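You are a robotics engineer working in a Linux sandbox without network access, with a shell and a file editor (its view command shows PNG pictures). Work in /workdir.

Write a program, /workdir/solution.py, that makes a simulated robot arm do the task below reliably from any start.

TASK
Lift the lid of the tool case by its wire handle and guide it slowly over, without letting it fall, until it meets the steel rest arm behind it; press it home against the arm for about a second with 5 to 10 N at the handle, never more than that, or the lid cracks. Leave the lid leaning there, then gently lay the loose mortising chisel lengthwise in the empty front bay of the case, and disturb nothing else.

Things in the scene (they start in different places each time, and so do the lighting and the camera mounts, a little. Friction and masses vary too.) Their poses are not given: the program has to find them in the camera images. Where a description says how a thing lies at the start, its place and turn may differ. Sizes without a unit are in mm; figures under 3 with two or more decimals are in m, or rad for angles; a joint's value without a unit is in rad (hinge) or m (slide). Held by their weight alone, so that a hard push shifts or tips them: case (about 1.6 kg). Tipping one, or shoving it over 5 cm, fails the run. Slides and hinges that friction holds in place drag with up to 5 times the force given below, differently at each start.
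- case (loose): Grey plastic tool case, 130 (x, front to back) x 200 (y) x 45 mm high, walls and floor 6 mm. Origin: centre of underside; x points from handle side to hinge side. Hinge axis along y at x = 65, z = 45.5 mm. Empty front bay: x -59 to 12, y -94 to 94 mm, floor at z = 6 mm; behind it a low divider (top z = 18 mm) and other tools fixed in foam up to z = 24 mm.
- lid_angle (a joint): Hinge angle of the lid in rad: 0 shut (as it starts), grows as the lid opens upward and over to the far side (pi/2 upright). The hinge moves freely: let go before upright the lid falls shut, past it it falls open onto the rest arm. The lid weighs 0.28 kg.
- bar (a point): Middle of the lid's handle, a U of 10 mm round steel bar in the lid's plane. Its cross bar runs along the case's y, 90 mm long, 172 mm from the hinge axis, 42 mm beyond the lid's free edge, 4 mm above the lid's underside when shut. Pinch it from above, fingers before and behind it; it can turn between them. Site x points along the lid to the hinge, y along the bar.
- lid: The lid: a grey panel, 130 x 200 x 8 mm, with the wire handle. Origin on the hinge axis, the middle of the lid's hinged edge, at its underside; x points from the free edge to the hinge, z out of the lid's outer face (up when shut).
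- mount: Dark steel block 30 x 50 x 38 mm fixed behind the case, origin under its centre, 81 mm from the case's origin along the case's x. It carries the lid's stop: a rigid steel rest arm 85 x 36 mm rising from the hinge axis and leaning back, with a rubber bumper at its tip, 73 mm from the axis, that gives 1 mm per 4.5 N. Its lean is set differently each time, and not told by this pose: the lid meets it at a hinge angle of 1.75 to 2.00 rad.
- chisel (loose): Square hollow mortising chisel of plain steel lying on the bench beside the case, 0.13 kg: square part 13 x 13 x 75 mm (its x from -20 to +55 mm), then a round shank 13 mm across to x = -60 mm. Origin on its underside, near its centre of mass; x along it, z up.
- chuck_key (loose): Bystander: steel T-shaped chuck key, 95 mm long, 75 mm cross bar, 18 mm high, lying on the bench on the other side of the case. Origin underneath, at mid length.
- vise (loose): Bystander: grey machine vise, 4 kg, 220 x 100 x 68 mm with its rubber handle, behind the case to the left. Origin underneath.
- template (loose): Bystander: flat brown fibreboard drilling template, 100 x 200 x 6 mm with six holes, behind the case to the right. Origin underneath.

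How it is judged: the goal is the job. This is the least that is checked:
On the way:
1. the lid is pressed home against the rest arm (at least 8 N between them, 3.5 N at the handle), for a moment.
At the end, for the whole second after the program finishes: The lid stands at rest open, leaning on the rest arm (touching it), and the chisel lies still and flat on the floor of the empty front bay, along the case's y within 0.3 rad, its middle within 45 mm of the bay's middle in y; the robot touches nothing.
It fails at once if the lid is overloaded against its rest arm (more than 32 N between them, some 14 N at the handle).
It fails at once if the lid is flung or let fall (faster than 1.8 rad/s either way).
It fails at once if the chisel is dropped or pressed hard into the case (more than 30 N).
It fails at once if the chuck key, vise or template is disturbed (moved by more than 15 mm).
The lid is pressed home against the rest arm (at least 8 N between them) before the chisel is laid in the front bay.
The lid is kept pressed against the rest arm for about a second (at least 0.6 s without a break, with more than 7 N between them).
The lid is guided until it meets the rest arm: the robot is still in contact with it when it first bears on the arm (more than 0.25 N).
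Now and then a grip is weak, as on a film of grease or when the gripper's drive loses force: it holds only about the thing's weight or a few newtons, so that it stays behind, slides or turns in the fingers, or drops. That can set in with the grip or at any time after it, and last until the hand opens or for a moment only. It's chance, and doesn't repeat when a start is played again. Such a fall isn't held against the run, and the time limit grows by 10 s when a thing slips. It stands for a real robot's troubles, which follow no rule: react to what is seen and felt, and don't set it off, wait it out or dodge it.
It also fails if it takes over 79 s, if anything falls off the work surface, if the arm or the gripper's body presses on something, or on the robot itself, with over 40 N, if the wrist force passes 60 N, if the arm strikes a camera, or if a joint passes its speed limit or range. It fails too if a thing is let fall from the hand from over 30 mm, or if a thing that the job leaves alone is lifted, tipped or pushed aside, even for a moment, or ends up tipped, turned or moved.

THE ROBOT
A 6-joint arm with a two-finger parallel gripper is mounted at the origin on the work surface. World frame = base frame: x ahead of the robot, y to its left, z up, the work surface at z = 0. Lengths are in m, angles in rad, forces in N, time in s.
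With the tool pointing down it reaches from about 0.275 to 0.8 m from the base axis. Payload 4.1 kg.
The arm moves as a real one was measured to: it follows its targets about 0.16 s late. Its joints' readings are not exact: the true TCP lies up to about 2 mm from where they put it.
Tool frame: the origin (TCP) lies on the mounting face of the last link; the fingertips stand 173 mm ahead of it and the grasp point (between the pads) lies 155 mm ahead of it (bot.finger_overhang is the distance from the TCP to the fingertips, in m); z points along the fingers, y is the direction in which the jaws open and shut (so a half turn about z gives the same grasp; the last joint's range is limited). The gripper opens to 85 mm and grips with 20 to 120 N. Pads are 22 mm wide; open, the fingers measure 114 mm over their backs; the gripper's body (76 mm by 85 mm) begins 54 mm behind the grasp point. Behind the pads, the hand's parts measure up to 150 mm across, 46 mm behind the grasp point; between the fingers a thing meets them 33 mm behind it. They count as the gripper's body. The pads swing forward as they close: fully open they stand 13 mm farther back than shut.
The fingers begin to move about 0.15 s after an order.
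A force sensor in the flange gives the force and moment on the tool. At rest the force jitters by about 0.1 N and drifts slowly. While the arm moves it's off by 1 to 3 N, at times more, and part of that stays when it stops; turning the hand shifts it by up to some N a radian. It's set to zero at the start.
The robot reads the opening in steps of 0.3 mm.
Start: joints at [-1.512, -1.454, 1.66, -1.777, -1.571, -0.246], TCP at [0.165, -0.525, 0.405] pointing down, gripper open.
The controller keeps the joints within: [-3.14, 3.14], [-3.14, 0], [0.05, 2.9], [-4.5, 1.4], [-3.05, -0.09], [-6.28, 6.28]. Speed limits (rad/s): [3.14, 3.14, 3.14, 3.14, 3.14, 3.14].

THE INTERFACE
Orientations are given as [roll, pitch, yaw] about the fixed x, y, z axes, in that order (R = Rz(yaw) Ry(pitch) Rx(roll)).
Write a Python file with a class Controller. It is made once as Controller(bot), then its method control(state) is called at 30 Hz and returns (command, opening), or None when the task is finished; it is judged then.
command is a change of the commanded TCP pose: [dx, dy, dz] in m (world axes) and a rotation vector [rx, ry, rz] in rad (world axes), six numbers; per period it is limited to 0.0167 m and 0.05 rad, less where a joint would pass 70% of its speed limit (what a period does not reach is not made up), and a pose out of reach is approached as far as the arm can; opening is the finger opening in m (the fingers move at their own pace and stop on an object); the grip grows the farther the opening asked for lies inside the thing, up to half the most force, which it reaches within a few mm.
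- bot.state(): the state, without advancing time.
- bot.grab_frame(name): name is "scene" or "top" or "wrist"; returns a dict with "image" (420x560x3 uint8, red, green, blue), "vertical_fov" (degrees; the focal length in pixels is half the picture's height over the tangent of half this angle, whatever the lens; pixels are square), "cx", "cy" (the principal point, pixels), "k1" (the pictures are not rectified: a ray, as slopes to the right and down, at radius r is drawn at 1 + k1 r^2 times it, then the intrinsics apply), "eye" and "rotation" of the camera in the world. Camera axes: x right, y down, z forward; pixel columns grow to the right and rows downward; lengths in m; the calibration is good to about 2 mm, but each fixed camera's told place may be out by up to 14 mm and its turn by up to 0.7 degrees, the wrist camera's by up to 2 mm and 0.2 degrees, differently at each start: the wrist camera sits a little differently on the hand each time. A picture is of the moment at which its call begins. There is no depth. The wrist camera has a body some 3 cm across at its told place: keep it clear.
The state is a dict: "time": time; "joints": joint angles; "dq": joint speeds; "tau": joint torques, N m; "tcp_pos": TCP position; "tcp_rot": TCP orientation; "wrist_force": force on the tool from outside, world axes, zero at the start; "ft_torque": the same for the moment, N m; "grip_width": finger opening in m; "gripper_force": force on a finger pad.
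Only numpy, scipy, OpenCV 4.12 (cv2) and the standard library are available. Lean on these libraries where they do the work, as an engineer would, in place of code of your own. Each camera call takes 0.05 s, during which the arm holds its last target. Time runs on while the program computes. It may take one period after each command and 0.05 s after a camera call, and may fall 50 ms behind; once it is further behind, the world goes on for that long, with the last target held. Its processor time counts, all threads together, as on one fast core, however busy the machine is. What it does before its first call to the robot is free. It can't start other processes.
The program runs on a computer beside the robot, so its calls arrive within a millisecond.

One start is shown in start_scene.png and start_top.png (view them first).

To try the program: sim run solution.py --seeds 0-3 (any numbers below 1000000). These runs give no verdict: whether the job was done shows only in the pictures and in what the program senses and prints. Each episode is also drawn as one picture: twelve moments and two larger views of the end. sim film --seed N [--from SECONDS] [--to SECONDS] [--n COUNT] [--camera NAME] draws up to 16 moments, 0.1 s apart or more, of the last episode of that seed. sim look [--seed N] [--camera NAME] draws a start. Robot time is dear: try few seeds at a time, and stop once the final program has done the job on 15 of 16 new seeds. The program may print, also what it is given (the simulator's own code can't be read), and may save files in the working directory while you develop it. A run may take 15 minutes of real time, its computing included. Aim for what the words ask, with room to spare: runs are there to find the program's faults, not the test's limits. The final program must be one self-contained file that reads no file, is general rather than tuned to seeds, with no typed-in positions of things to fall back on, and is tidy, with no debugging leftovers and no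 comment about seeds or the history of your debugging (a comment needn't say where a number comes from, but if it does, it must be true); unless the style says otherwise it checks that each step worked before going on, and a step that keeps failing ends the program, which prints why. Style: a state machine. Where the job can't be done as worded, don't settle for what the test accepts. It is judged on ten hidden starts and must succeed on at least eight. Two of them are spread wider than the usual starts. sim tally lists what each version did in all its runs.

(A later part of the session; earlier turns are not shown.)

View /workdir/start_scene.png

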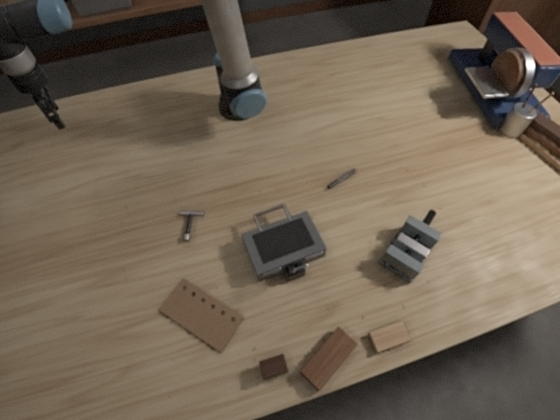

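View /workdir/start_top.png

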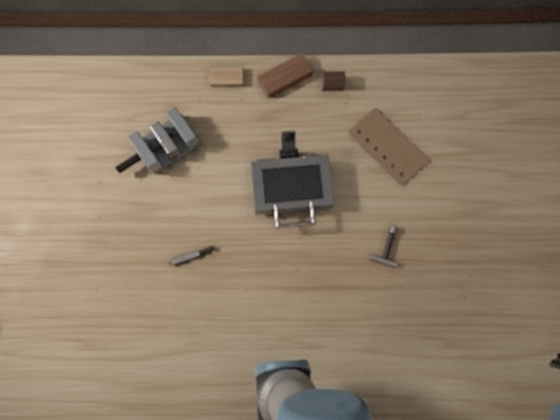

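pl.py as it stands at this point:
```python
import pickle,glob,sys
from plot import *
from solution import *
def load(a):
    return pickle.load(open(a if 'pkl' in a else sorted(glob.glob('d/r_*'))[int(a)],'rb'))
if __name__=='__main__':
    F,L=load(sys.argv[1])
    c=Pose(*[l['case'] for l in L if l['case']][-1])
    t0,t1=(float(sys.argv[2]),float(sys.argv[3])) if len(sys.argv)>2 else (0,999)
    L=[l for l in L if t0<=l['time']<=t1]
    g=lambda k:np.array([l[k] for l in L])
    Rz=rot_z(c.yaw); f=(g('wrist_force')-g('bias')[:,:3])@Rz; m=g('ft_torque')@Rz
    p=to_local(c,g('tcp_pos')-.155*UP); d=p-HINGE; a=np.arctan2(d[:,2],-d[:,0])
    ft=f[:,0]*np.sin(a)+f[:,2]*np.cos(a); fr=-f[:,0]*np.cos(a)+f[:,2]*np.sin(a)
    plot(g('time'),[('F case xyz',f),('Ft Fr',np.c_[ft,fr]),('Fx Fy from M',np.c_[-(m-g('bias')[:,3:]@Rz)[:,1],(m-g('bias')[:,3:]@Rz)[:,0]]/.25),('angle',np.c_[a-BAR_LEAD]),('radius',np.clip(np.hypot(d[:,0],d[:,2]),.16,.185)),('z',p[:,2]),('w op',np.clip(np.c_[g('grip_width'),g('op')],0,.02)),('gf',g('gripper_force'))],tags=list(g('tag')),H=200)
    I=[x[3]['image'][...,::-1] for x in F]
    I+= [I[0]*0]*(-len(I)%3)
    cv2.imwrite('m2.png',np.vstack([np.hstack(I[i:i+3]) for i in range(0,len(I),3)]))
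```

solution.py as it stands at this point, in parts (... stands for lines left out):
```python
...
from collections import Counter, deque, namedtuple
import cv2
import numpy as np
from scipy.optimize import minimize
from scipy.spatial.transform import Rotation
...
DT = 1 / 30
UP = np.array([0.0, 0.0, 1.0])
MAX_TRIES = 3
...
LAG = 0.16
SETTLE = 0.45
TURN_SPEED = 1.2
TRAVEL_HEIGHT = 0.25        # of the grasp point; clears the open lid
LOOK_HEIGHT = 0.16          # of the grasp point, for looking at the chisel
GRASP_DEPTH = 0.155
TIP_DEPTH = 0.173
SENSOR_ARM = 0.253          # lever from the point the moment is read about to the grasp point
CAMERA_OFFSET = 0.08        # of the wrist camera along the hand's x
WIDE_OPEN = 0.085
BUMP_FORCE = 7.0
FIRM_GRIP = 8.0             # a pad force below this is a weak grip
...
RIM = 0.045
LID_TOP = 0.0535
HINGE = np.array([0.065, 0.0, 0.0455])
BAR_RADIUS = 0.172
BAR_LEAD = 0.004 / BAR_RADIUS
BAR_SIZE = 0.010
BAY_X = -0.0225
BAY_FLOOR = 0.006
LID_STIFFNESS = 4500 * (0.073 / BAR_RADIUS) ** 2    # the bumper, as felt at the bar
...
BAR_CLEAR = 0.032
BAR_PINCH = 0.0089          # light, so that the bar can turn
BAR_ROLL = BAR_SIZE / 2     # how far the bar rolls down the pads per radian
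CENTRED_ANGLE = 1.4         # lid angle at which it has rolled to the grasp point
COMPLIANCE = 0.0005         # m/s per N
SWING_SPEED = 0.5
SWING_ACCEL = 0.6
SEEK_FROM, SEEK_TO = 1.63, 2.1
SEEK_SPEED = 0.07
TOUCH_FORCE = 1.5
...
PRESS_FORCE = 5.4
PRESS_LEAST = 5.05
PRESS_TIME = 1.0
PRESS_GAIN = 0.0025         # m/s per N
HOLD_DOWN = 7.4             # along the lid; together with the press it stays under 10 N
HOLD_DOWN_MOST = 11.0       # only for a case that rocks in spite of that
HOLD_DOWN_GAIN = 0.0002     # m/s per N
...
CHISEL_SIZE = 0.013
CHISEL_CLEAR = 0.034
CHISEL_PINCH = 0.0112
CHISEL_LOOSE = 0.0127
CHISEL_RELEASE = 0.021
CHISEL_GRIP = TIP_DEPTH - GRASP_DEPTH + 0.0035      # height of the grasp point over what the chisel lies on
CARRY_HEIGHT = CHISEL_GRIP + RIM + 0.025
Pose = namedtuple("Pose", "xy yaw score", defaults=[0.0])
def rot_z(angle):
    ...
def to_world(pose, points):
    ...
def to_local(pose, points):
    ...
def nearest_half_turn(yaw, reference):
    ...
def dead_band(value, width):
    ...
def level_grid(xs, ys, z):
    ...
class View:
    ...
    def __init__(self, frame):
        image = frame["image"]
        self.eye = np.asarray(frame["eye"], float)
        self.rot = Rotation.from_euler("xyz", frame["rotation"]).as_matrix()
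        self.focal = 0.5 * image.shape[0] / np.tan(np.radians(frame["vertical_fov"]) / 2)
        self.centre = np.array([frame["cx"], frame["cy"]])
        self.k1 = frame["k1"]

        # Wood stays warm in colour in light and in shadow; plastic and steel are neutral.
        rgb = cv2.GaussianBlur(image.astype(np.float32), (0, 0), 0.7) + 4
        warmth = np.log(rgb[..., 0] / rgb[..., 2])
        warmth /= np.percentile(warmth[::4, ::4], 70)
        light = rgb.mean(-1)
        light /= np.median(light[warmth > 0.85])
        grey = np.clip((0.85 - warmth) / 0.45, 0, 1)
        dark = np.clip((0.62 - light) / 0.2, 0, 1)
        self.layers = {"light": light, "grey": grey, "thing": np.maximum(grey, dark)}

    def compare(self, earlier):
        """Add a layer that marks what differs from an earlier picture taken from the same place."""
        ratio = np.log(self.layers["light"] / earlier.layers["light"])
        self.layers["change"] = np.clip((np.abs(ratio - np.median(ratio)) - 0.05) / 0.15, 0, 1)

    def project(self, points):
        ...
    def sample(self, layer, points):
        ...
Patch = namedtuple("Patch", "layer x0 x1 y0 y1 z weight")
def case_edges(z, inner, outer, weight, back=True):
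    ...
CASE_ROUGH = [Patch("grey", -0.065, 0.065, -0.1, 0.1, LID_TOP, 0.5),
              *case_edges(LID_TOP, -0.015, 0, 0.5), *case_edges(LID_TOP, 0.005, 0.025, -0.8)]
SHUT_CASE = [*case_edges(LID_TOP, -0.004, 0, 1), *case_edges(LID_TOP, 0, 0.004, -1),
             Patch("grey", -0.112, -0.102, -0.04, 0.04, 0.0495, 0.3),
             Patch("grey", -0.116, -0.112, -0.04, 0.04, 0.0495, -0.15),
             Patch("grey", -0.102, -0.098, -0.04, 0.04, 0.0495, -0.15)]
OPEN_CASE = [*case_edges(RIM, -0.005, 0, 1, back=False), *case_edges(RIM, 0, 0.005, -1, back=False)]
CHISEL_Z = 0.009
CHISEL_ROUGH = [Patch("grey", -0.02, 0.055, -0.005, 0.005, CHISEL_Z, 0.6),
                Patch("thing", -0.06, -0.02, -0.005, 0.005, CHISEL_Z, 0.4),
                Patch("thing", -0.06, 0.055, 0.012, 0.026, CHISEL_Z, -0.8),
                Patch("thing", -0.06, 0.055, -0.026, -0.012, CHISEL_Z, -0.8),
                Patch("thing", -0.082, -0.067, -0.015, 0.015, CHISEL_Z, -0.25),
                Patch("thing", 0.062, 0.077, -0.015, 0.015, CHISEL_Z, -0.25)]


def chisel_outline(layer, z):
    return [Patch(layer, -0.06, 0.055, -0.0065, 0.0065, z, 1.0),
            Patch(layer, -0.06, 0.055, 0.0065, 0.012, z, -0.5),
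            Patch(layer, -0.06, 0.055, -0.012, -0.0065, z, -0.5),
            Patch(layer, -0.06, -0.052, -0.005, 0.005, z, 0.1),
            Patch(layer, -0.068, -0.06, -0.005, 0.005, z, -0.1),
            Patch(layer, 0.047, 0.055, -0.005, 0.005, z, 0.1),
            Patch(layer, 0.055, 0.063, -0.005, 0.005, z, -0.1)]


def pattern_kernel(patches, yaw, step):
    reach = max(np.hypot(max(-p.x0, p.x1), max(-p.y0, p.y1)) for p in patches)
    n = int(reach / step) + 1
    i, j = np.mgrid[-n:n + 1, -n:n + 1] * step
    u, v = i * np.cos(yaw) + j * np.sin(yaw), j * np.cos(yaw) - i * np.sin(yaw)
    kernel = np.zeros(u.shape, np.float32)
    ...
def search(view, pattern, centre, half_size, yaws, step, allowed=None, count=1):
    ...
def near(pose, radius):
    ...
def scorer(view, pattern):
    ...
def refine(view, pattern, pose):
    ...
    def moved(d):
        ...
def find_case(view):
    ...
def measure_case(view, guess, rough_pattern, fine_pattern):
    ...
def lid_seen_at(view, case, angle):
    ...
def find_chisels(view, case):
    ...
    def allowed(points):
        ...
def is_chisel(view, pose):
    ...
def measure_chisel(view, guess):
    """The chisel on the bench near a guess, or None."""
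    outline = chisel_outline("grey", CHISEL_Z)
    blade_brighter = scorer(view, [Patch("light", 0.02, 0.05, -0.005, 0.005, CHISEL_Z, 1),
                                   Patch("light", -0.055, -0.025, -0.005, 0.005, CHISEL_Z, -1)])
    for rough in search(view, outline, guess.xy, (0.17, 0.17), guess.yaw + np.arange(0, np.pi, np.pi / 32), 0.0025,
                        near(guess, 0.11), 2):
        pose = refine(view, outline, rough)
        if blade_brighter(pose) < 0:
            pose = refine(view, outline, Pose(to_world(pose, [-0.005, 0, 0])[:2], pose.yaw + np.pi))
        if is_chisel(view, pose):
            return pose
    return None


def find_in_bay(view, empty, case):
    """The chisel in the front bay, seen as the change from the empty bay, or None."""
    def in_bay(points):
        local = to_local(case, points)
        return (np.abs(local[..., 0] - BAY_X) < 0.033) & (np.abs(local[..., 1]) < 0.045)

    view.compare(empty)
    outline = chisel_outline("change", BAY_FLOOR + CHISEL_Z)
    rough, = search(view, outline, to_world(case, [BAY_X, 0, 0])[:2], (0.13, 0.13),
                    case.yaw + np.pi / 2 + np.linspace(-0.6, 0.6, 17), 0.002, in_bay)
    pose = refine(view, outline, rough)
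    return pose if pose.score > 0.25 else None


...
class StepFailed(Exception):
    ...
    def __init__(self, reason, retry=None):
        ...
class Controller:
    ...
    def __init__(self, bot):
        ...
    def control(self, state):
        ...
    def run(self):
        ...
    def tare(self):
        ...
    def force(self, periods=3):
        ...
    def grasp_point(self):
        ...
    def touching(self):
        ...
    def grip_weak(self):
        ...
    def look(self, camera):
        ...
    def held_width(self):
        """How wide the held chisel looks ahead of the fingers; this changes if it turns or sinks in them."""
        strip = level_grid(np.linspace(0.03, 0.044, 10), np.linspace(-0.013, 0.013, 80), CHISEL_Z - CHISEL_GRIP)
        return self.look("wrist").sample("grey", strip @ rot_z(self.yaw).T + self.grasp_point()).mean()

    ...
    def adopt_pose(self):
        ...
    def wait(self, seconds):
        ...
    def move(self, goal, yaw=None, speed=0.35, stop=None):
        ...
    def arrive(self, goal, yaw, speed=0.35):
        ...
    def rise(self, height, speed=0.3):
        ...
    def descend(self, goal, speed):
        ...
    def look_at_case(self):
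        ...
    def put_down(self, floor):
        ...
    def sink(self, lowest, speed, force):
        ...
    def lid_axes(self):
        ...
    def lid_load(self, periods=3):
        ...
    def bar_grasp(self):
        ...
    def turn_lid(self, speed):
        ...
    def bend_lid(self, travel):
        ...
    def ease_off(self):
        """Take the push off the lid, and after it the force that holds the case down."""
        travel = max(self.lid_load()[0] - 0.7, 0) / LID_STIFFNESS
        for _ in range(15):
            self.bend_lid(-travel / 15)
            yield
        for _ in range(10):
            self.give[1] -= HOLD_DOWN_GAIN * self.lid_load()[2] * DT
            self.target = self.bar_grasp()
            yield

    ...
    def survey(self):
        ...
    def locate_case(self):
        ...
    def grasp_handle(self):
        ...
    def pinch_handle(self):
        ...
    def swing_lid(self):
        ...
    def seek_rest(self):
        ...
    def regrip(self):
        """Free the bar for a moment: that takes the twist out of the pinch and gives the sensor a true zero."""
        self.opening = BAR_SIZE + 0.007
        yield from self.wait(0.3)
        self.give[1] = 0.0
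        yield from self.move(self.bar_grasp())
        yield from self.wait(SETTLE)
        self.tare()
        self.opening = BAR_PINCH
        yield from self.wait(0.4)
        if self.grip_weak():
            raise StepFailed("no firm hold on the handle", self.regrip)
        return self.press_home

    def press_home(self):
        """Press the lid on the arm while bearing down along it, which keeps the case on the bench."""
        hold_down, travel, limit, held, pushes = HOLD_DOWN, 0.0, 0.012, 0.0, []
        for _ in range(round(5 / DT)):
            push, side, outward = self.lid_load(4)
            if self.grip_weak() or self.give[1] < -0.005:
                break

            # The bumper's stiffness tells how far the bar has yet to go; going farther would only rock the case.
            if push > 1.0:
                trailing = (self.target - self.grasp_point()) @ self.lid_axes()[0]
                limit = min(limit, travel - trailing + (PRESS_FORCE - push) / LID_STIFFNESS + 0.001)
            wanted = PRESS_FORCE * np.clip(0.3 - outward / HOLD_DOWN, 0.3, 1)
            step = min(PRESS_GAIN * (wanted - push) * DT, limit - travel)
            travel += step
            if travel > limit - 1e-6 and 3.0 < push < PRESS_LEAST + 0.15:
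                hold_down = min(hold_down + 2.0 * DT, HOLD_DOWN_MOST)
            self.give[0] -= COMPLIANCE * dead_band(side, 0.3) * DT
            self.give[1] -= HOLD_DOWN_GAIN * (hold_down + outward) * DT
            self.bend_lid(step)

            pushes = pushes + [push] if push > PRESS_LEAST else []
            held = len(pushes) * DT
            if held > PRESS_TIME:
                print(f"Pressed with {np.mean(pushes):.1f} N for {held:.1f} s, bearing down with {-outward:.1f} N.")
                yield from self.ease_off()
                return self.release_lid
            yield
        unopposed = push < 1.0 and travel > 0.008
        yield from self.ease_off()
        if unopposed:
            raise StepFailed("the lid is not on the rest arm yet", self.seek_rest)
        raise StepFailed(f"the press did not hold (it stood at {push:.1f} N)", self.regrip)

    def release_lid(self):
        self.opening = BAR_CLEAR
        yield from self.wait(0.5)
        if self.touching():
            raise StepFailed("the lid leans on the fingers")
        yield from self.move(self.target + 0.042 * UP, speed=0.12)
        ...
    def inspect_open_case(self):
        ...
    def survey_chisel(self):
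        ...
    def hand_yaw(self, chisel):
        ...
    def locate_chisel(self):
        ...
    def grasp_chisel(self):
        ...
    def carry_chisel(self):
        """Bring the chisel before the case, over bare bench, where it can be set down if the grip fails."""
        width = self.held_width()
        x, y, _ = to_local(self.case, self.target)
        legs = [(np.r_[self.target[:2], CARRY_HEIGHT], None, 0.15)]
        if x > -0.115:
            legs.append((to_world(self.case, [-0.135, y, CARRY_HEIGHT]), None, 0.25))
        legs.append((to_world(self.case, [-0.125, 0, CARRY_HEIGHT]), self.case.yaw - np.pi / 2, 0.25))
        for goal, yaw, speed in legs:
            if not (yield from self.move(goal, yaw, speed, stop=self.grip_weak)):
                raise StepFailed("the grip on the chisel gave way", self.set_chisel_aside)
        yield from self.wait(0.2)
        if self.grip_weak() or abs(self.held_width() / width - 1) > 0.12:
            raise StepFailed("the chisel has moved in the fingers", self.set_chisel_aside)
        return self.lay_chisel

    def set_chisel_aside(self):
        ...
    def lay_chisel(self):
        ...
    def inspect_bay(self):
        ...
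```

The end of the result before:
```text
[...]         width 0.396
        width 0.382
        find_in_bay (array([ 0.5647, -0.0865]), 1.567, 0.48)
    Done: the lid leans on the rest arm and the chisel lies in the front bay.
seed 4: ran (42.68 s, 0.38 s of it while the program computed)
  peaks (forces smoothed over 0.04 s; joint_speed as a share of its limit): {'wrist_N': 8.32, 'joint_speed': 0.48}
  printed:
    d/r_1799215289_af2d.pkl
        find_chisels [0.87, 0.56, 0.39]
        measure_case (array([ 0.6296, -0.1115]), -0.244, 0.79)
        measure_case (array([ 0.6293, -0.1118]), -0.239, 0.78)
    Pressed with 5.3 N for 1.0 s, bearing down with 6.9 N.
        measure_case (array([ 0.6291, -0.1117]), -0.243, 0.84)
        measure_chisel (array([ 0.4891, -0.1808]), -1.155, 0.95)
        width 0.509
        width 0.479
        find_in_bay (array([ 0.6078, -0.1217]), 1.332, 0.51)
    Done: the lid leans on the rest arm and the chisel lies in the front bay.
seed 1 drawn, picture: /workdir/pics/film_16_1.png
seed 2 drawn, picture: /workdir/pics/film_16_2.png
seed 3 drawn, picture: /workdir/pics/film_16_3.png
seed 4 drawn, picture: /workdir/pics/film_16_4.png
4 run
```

```bash
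cd /workdir; python3 pl.py d/r_1799215289_3007.pkl 4 99; cat > t5.py <<'E'
from pl import *
rows=[]
for f in sys.argv[1:]:
    F,L=load(f); c=Pose(*L[-1]['case'])
    e=[x for x in F if x[2]=='inspect_open_case'][-1][3]; b=F[-1][3]; cs=[x[3] for x in F if x[2]=='carry_chisel'][-2:]
    v=View(b); p=find_in_bay(v,View(e),c); im=b['image'][...,::-1].copy()
    if p: cv2.polylines(im,[(v.project(to_world(p,[[-.06,-.0065,.019],[.055,-.0065,.019],[.055,.0065,.019],[-.06,.0065,.019]]))*16).astype(int)],True,(0,255,0),1,cv2.LINE_AA,4)
    g=lambda a:cv2.cvtColor((a*255).astype(np.uint8),cv2.COLOR_GRAY2BGR)
    rows.append(np.hstack([im[:330,130:400],g(v.layers['change'])[:330,130:400]]+[z[:330,170:420] for x in cs for z in (x['image'][...,::-1],g(View(x).layers['grey']))]))
cv2.imwrite('m2.png',np.vstack(rows))
E
python3 t5.py d/r_1799215289_*
```

View /workdir/m.png

View /workdir/m2.png

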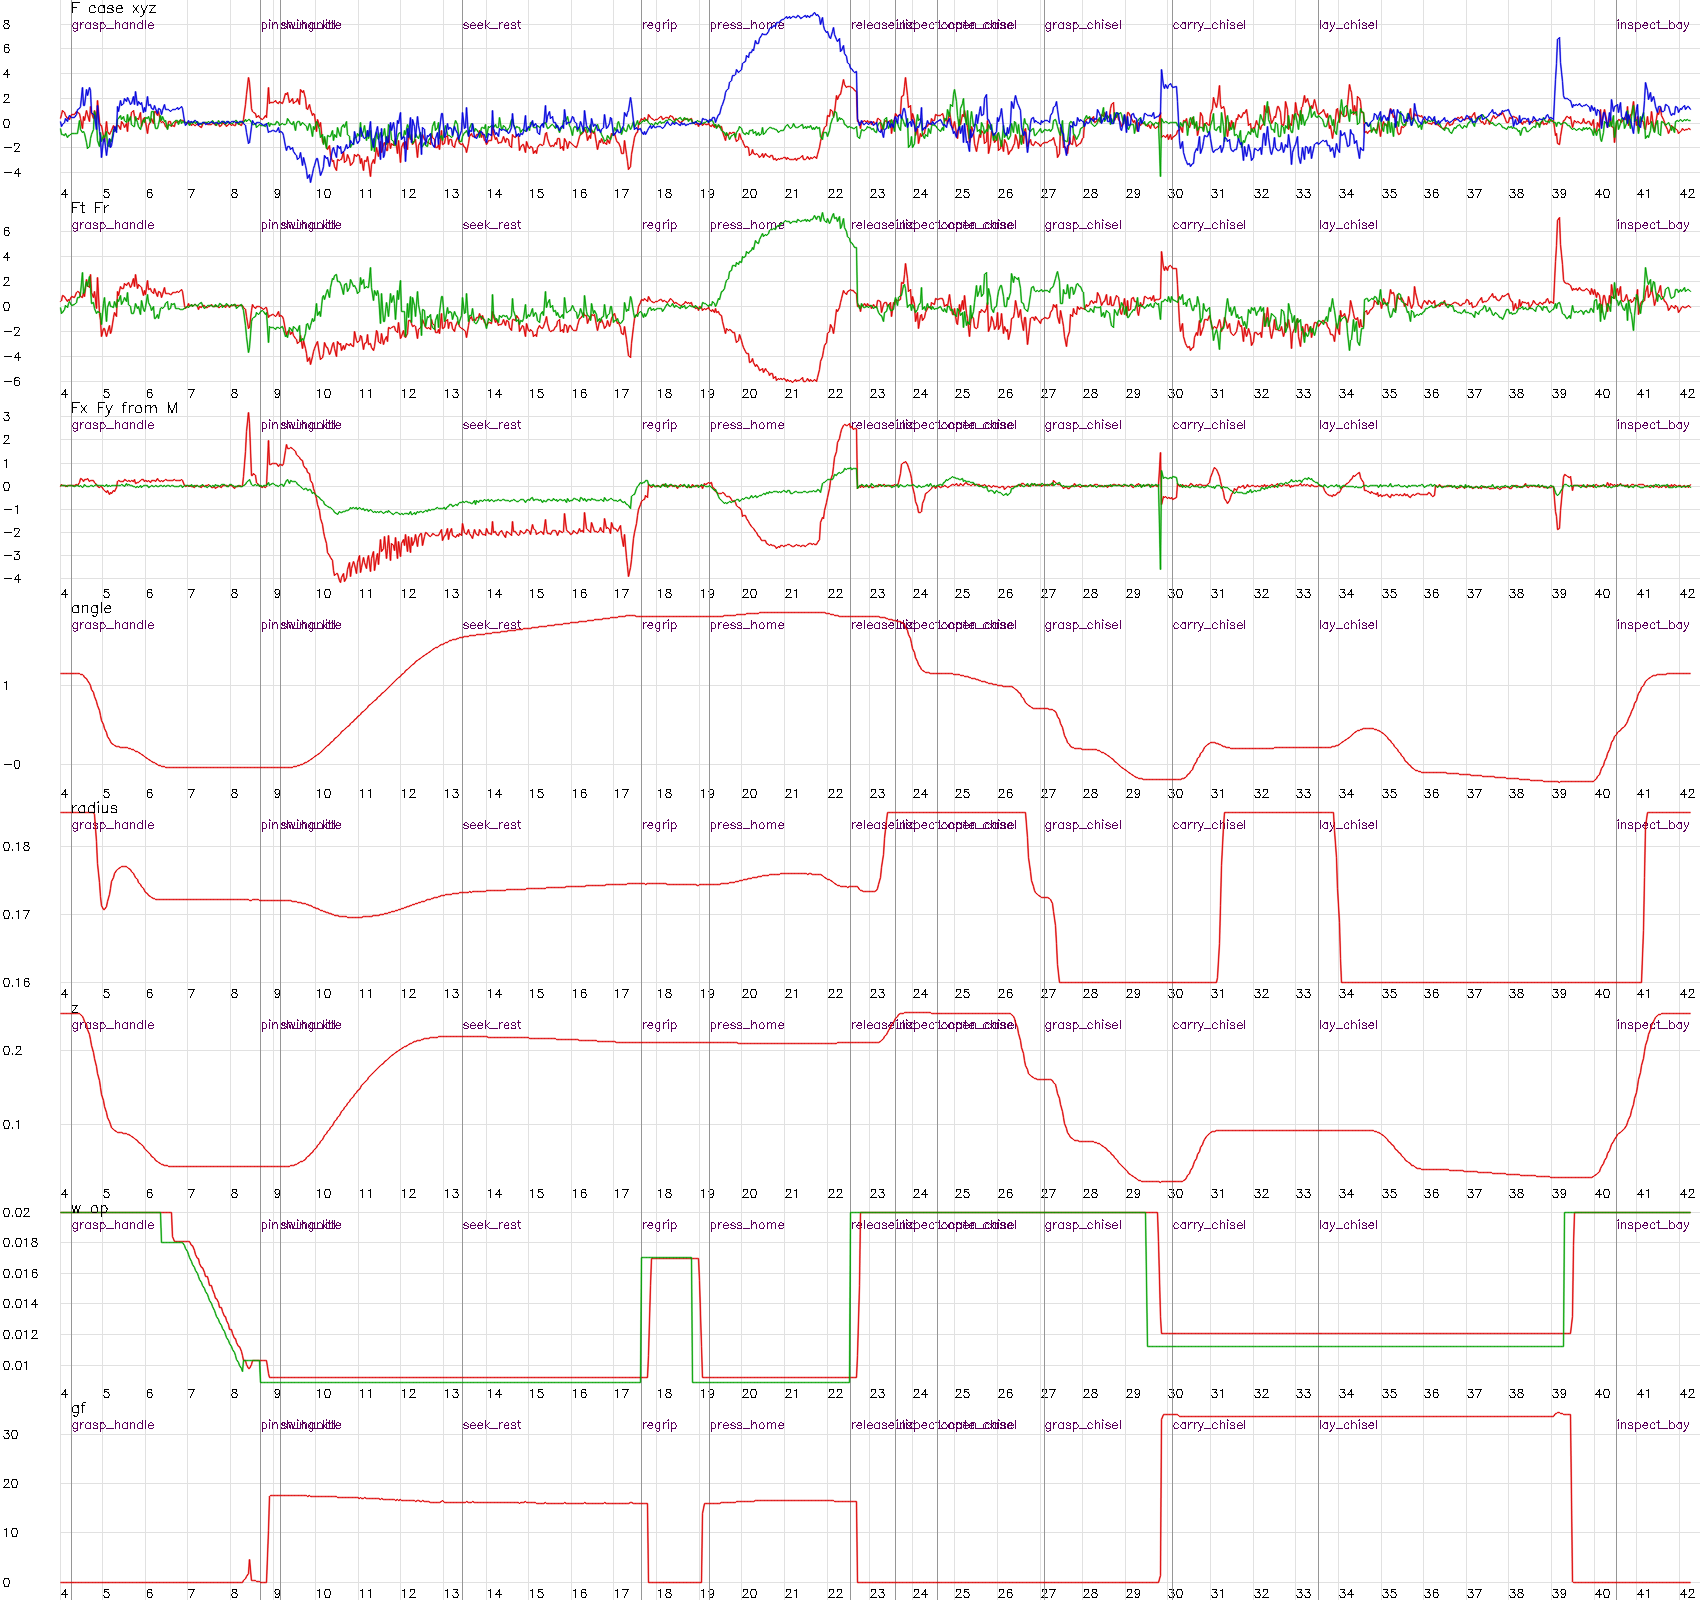

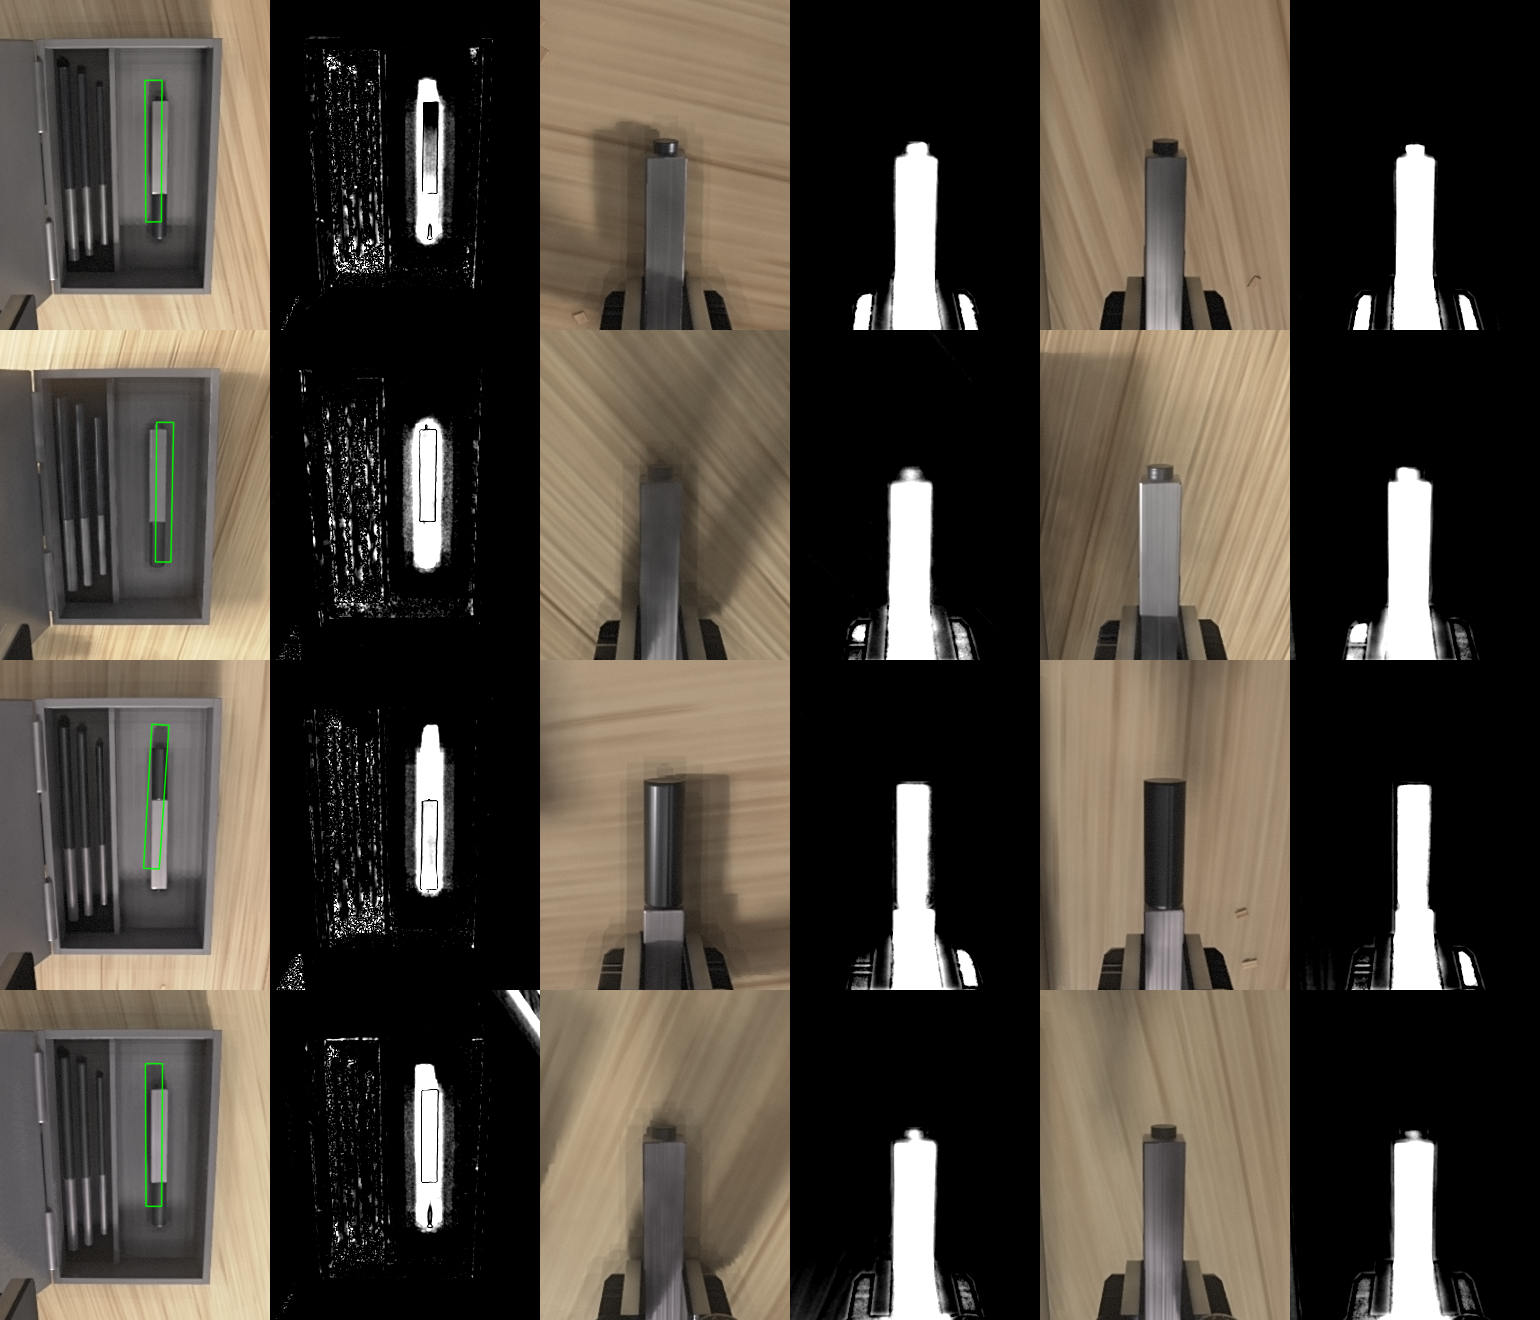

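```bash
cd /workdir; cat > t6.py <<'E'
from pl import *
np.set_printoptions(precision=2,suppress=True,linewidth=200)
im=np.full((700,1600,3),255,np.uint8)
for q,f in enumerate(sys.argv[1:5]):
    F,L=load(f); L=[l for l in L if l['tag'] in('press_home','release_lid')]; c=Pose(*L[0]['case']); Rz=rot_z(c.yaw)
    L=[l for l in L if l['gripper_force']>8]
    g=lambda k:np.array([l[k] for l in L])
    p=to_local(c,g('tcp_pos')+Rotation.from_euler('xyz',g('tcp_rot')).apply([0,0,.155]))-HINGE
    a=L[0]['angle']+BAR_LEAD; t=np.array([np.sin(a),0,np.cos(a)]); s=(p-p[0])@t*1000
    f=(g('wrist_force')-g('bias')[:,:3])@Rz; m=(g('ft_torque')-g('bias')[:,3:])@Rz
    a=g('angle')+BAR_LEAD
    A=-(f[:,0]*np.sin(a)+f[:,2]*np.cos(a)); B=-(-m[:,1]/.253*np.sin(a)+f[:,2]*np.cos(a))
    X=lambda s:q*400+40+s*40; Y=lambda y:550-y*70
    for k in range(-1,8): cv2.line(im,(X(0),Y(k)),(X(8),Y(k)),(220,)*3); cv2.putText(im,str(k),(q*400+10,Y(k)),0,.4,0)
    for k in range(9): cv2.line(im,(X(k),Y(-1)),(X(k),Y(7)),(220,)*3); cv2.putText(im,str(k),(X(k),Y(-1)+15),0,.4,0)
    cv2.line(im,(X(0),Y(0)),(X(8),int(Y(8*.81))),(0,180,0))
    for v,col in((A,(255,0,0)),(B,(0,0,255))): cv2.polylines(im,[np.c_[X(s),Y(v)].astype(np.int32)],False,col,1,cv2.LINE_AA)
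    print(a[0],s.max(),(L[-30]['give']*1000))
cv2.imwrite('m.png',im)
E
python3 t6.py d/r_1799215289_*
cat > t7.py <<'E'
from pl import *
np.set_printoptions(precision=3,suppress=True,linewidth=200)
for f in sys.argv[1:]:
    F,L=load(f); out=[]
    for n,t,tag,fr in [x for x in F if x[2]=='carry_chisel'][-2:]:
        l=min(L,key=lambda l:abs(l['time']-t)); v=View(fr)
        rgb=cv2.GaussianBlur(fr['image'].astype(np.float32),(0,0),.7)+4; v.layers['w']=np.log(rgb[...,0]/rgb[...,2]); v.layers['d']=rgb[...,0]-rgb[...,2]
        ys=np.linspace(-0.013, 0.013, 105)
        strip = level_grid(np.linspace(0.03, 0.044, 20), ys, CHISEL_Z - CHISEL_GRIP)
        P=strip@rot_z(l['tcp_rot'][2]).T+l['tcp_pos']-.155*UP
        gr=v.sample('grey',P).mean(0); d=np.gradient(v.sample('d',P).mean(0))
        out.append([(gr>.5).mean(),(gr>.95).mean(),(d[52:].argmax()+52-d[:52].argmin())/105])
    print(np.array(out[1])/out[0],out[1])
E
python3 t7.py d/r_1799215289_*
```

View /workdir/m.png

```text
1.9049559055246685 5.538621186609677 [-1.22 -1.29]
1.8468640058083259 5.54185114263913 [-0.52 -1.26]
2.0223745506372053 5.605960724191474 [-1.14 -1.28]
2.0132141217982715 5.052495782797886 [-2.68 -1.36]
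[0.904 0.918 1.   ] [np.float64(0.44761904761904764), np.float64(0.42857142857142855), np.float64(0.49523809523809526)]
[1.019 1.02  1.   ] [np.float64(0.5142857142857142), np.float64(0.47619047619047616), np.float64(0.49523809523809526)]
[0.976 1.    1.043] [np.float64(0.38095238095238093), np.float64(0.34285714285714286), np.float64(0.4666666666666667)]
[0.925 0.939 1.   ] [np.float64(0.4666666666666667), np.float64(0.4380952380952381), np.float64(0.49523809523809526)]
```

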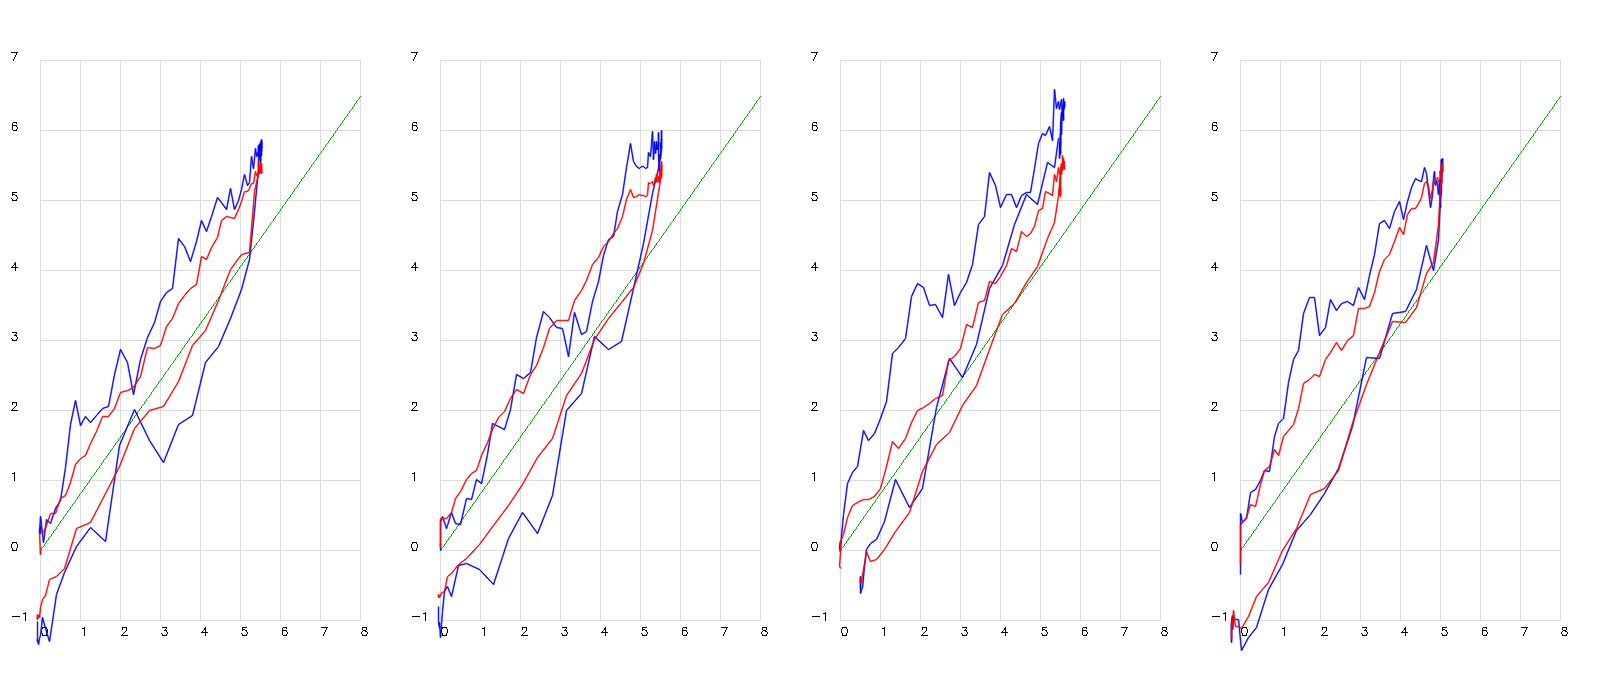

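```bash
cd /workdir; python3 - <<'E'
s=open('solution.py').read()
def rep(a,b):
    global s
    assert s.count(a)==1,a
    s=s.replace(a,b)
rep('''        self.layers = {"light": light, "grey": grey, "thing": np.maximum(grey, dark)}''',
'''        self.layers = {"light": light, "tint": rgb[..., 0] - rgb[..., 2], "grey": grey, "thing": np.maximum(grey, dark)}''')
rep('''        """Add a layer that marks what differs from an earlier picture taken from the same place."""
        ratio = np.log(self.layers["light"] / earlier.layers["light"])
        self.layers["change"] = np.clip((np.abs(ratio - np.median(ratio)) - 0.05) / 0.15, 0, 1)
''','''        """Add layers for what is brighter, and what differs at all, from an earlier picture of the same view."""
        gain = np.log(self.layers["light"] / earlier.layers["light"])
        gain -= np.median(gain)
        self.layers["gain"] = np.clip(gain, -0.7, 0.7)
        self.layers["change"] = np.clip((np.abs(gain) - 0.05) / 0.15, 0, 1)
''')
rep('''

def chisel_outline(layer, z):
    return [Patch(layer, -0.06, 0.055, -0.0065, 0.0065, z, 1.0),
            Patch(layer, -0.06, 0.055, 0.0065, 0.012, z, -0.5),
            Patch(layer, -0.06, 0.055, -0.012, -0.0065, z, -0.5),
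            Patch(layer, -0.06, -0.052, -0.005, 0.005, z, 0.1),
            Patch(layer, -0.068, -0.06, -0.005, 0.005, z, -0.1),
            Patch(layer, 0.047, 0.055, -0.005, 0.005, z, 0.1),
            Patch(layer, 0.055, 0.063, -0.005, 0.005, z, -0.1)]
''','''CHISEL_OUTLINE = [Patch("grey", -0.06, 0.055, -0.0065, 0.0065, CHISEL_Z, 1.0),
                  Patch("grey", -0.06, 0.055, 0.0065, 0.012, CHISEL_Z, -0.5),
                  Patch("grey", -0.06, 0.055, -0.012, -0.0065, CHISEL_Z, -0.5),
                  Patch("grey", -0.06, -0.052, -0.005, 0.005, CHISEL_Z, 0.1),
                  Patch("grey", -0.068, -0.06, -0.005, 0.005, CHISEL_Z, -0.1),
                  Patch("grey", 0.047, 0.055, -0.005, 0.005, CHISEL_Z, 0.1),
                  Patch("grey", 0.055, 0.063, -0.005, 0.005, CHISEL_Z, -0.1)]
BLADE_BRIGHTER = [Patch("light", 0.02, 0.05, -0.005, 0.005, CHISEL_Z, 1),
                  Patch("light", -0.055, -0.025, -0.005, 0.005, CHISEL_Z, -1)]

# In the grey bay the chisel shows as a bright blade between its own shadows, with a dark shank.
BAY_Z = BAY_FLOOR + CHISEL_SIZE
CHISEL_IN_BAY = [Patch("gain", -0.02, 0.055, -0.0065, 0.0065, BAY_Z, 1.0),
                 Patch("gain", -0.02, 0.055, 0.0065, 0.0105, BAY_Z, -0.35),
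                 Patch("gain", -0.02, 0.055, -0.0105, -0.0065, BAY_Z, -0.35),
                 Patch("gain", -0.055, -0.02, -0.005, 0.005, BAY_Z, -0.3),
                 Patch("change", -0.06, 0.055, -0.0065, 0.0065, BAY_Z, 0.3)]
BAY_CHANGED = [Patch("change", -0.06, 0.055, -0.008, 0.008, BAY_Z, 1.0)]
''')
rep('''    outline = chisel_outline("grey", CHISEL_Z)
    blade_brighter = scorer(view, [Patch("light", 0.02, 0.05, -0.005, 0.005, CHISEL_Z, 1),
                                   Patch("light", -0.055, -0.025, -0.005, 0.005, CHISEL_Z, -1)])
    for rough in search(view, outline, guess.xy, (0.17, 0.17), guess.yaw + np.arange(0, np.pi, np.pi / 32), 0.0025,
                        near(guess, 0.11), 2):
        pose = refine(view, outline, rough)
        if blade_brighter(pose) < 0:
            pose = refine(view, outline, Pose(''','''    yaws = guess.yaw + np.arange(0, np.pi, np.pi / 32)
    for rough in search(view, CHISEL_OUTLINE, guess.xy, (0.17, 0.17), yaws, 0.0025, near(guess, 0.11), 2):
        pose = refine(view, CHISEL_OUTLINE, rough)
        if scorer(view, BLADE_BRIGHTER)(pose) < 0:
            pose = refine(view, CHISEL_OUTLINE, Pose(''')
rep('''    outline = chisel_outline("change", BAY_FLOOR + CHISEL_Z)
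    rough, = search(view, outline, to_world(case, [BAY_X, 0, 0])[:2], (0.13, 0.13),
                    case.yaw + np.pi / 2 + np.linspace(-0.6, 0.6, 17), 0.002, in_bay)
    pose = refine(view, outline, rough)
    return pose if pose.score > 0.25 else None
''','''    yaws = case.yaw + np.add.outer([np.pi / 2, -np.pi / 2], np.linspace(-0.56, 0.56, 15)).ravel()
    rough, = search(view, CHISEL_IN_BAY, to_world(case, [BAY_X, 0, 0])[:2], (0.12, 0.12), yaws, 0.002, in_bay)
    pose = refine(view, CHISEL_IN_BAY, rough)
    return pose if scorer(view, BAY_CHANGED)(pose) > 0.45 else None
''')
rep('''        strip = level_grid(np.linspace(0.03, 0.044, 10), np.linspace(-0.013, 0.013, 80), CHISEL_Z - CHISEL_GRIP)
        return self.look("wrist").sample("grey", strip @ rot_z(self.yaw).T + self.grasp_point()).mean()
''','''        across = np.linspace(-0.013, 0.013, 131)
        strip = level_grid(np.linspace(0.03, 0.044, 20), across, CHISEL_Z - CHISEL_GRIP)
        tint = self.look("wrist").sample("tint", strip @ rot_z(self.yaw).T + self.grasp_point())
        slope = np.gradient(tint.mean(0))
        return across[(slope * (across > 0)).argmax()] - across[(slope * (across < 0)).argmin()]
''')
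rep("abs(self.held_width() / width - 1) > 0.12","abs(self.held_width() - width) > 0.0014")
rep("self.lid_load()[0] - 0.7, 0)","self.lid_load()[0] - 1.5, 0)")
rep("hold_down, travel, limit, held, pushes = HOLD_DOWN, 0.0, 0.012, 0.0, []","hold_down, travel, limit, pushes = HOLD_DOWN, 0.0, 0.012, []")
open('solution.py','w').write(s)
E
sed -i 's/%.3f. % w/%.4f'"'"' % w/' devtail.py; grep -n width devtail.py
python3 t5.py d/r_1799215289_*; python3 - <<'E'
from pl import *
import glob
for f in glob.glob('d/r_1799215289_*')+['d/r_1799214776_3405.pkl','d/r_1799214776_57e2.pkl']:
    F,L=load(f); c=Pose(*L[-1]['case']); e=View([x for x in F if x[2]=='inspect_open_case'][-1][3]); v=View(F[-1][3]); p=find_in_bay(v,e,c)
    print(f, p and (to_local(c,[*p.xy,0]).round(4),p.yaw-c.yaw,p.score,scorer(v,BAY_CHANGED)(p)))
# key rejection
F,L=load('d/r_1799215289_4c3b.pkl'); c=Pose(*L[-1]['case'])
ch=find_chisels(View(F[0][3]),c); print(ch)
v=View(F[2][3]); print(measure_chisel(v,ch[1]))
E
```

View /workdir/m2.png

```text
4:np.set_printoptions(precision=4, suppress=True, linewidth=200)
23:    def held_width(s):
24:        w = super().held_width(); print('    width %.4f' % w); return w
d/r_1799215289_4c3b.pkl (array([-0.0217,  0.0002,  0.    ]), np.float64(-1.5749312773804365), np.float64(0.8420716360211371), 0.9381448030471802)
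d/r_1799215289_3007.pkl (array([-0.0237,  0.0027,  0.    ]), np.float64(-1.5811093482486416), np.float64(0.6865607790648937), 0.6960450410842896)
d/r_1799215289_8f7b.pkl (array([-0.0233, -0.0026,  0.    ]), np.float64(1.5704156824742053), np.float64(0.8931075304746627), 0.9128952026367188)
d/r_1799215289_af2d.pkl (array([-0.0231, -0.0003,  0.    ]), np.float64(-1.5747139964815733), np.float64(0.9139609038829802), 0.901061475276947)
d/r_1799214776_3405.pkl (array([-0.023 , -0.0025,  0.    ]), np.float64(1.571352395772505), np.float64(0.9826198942959309), 0.926605224609375)
d/r_1799214776_57e2.pkl None
[Pose(xy=array([ 0.461, -0.362]), yaw=np.float64(-2.356194490192345), score=0.762156069278717), Pose(xy=array([0.428, 0.292]), yaw=np.float64(-1.7278759594743862), score=0.5130290985107422), Pose(xy=array([0.524, 0.307]), yaw=np.float64(0.0), score=0.34746411442756653)]
None
```

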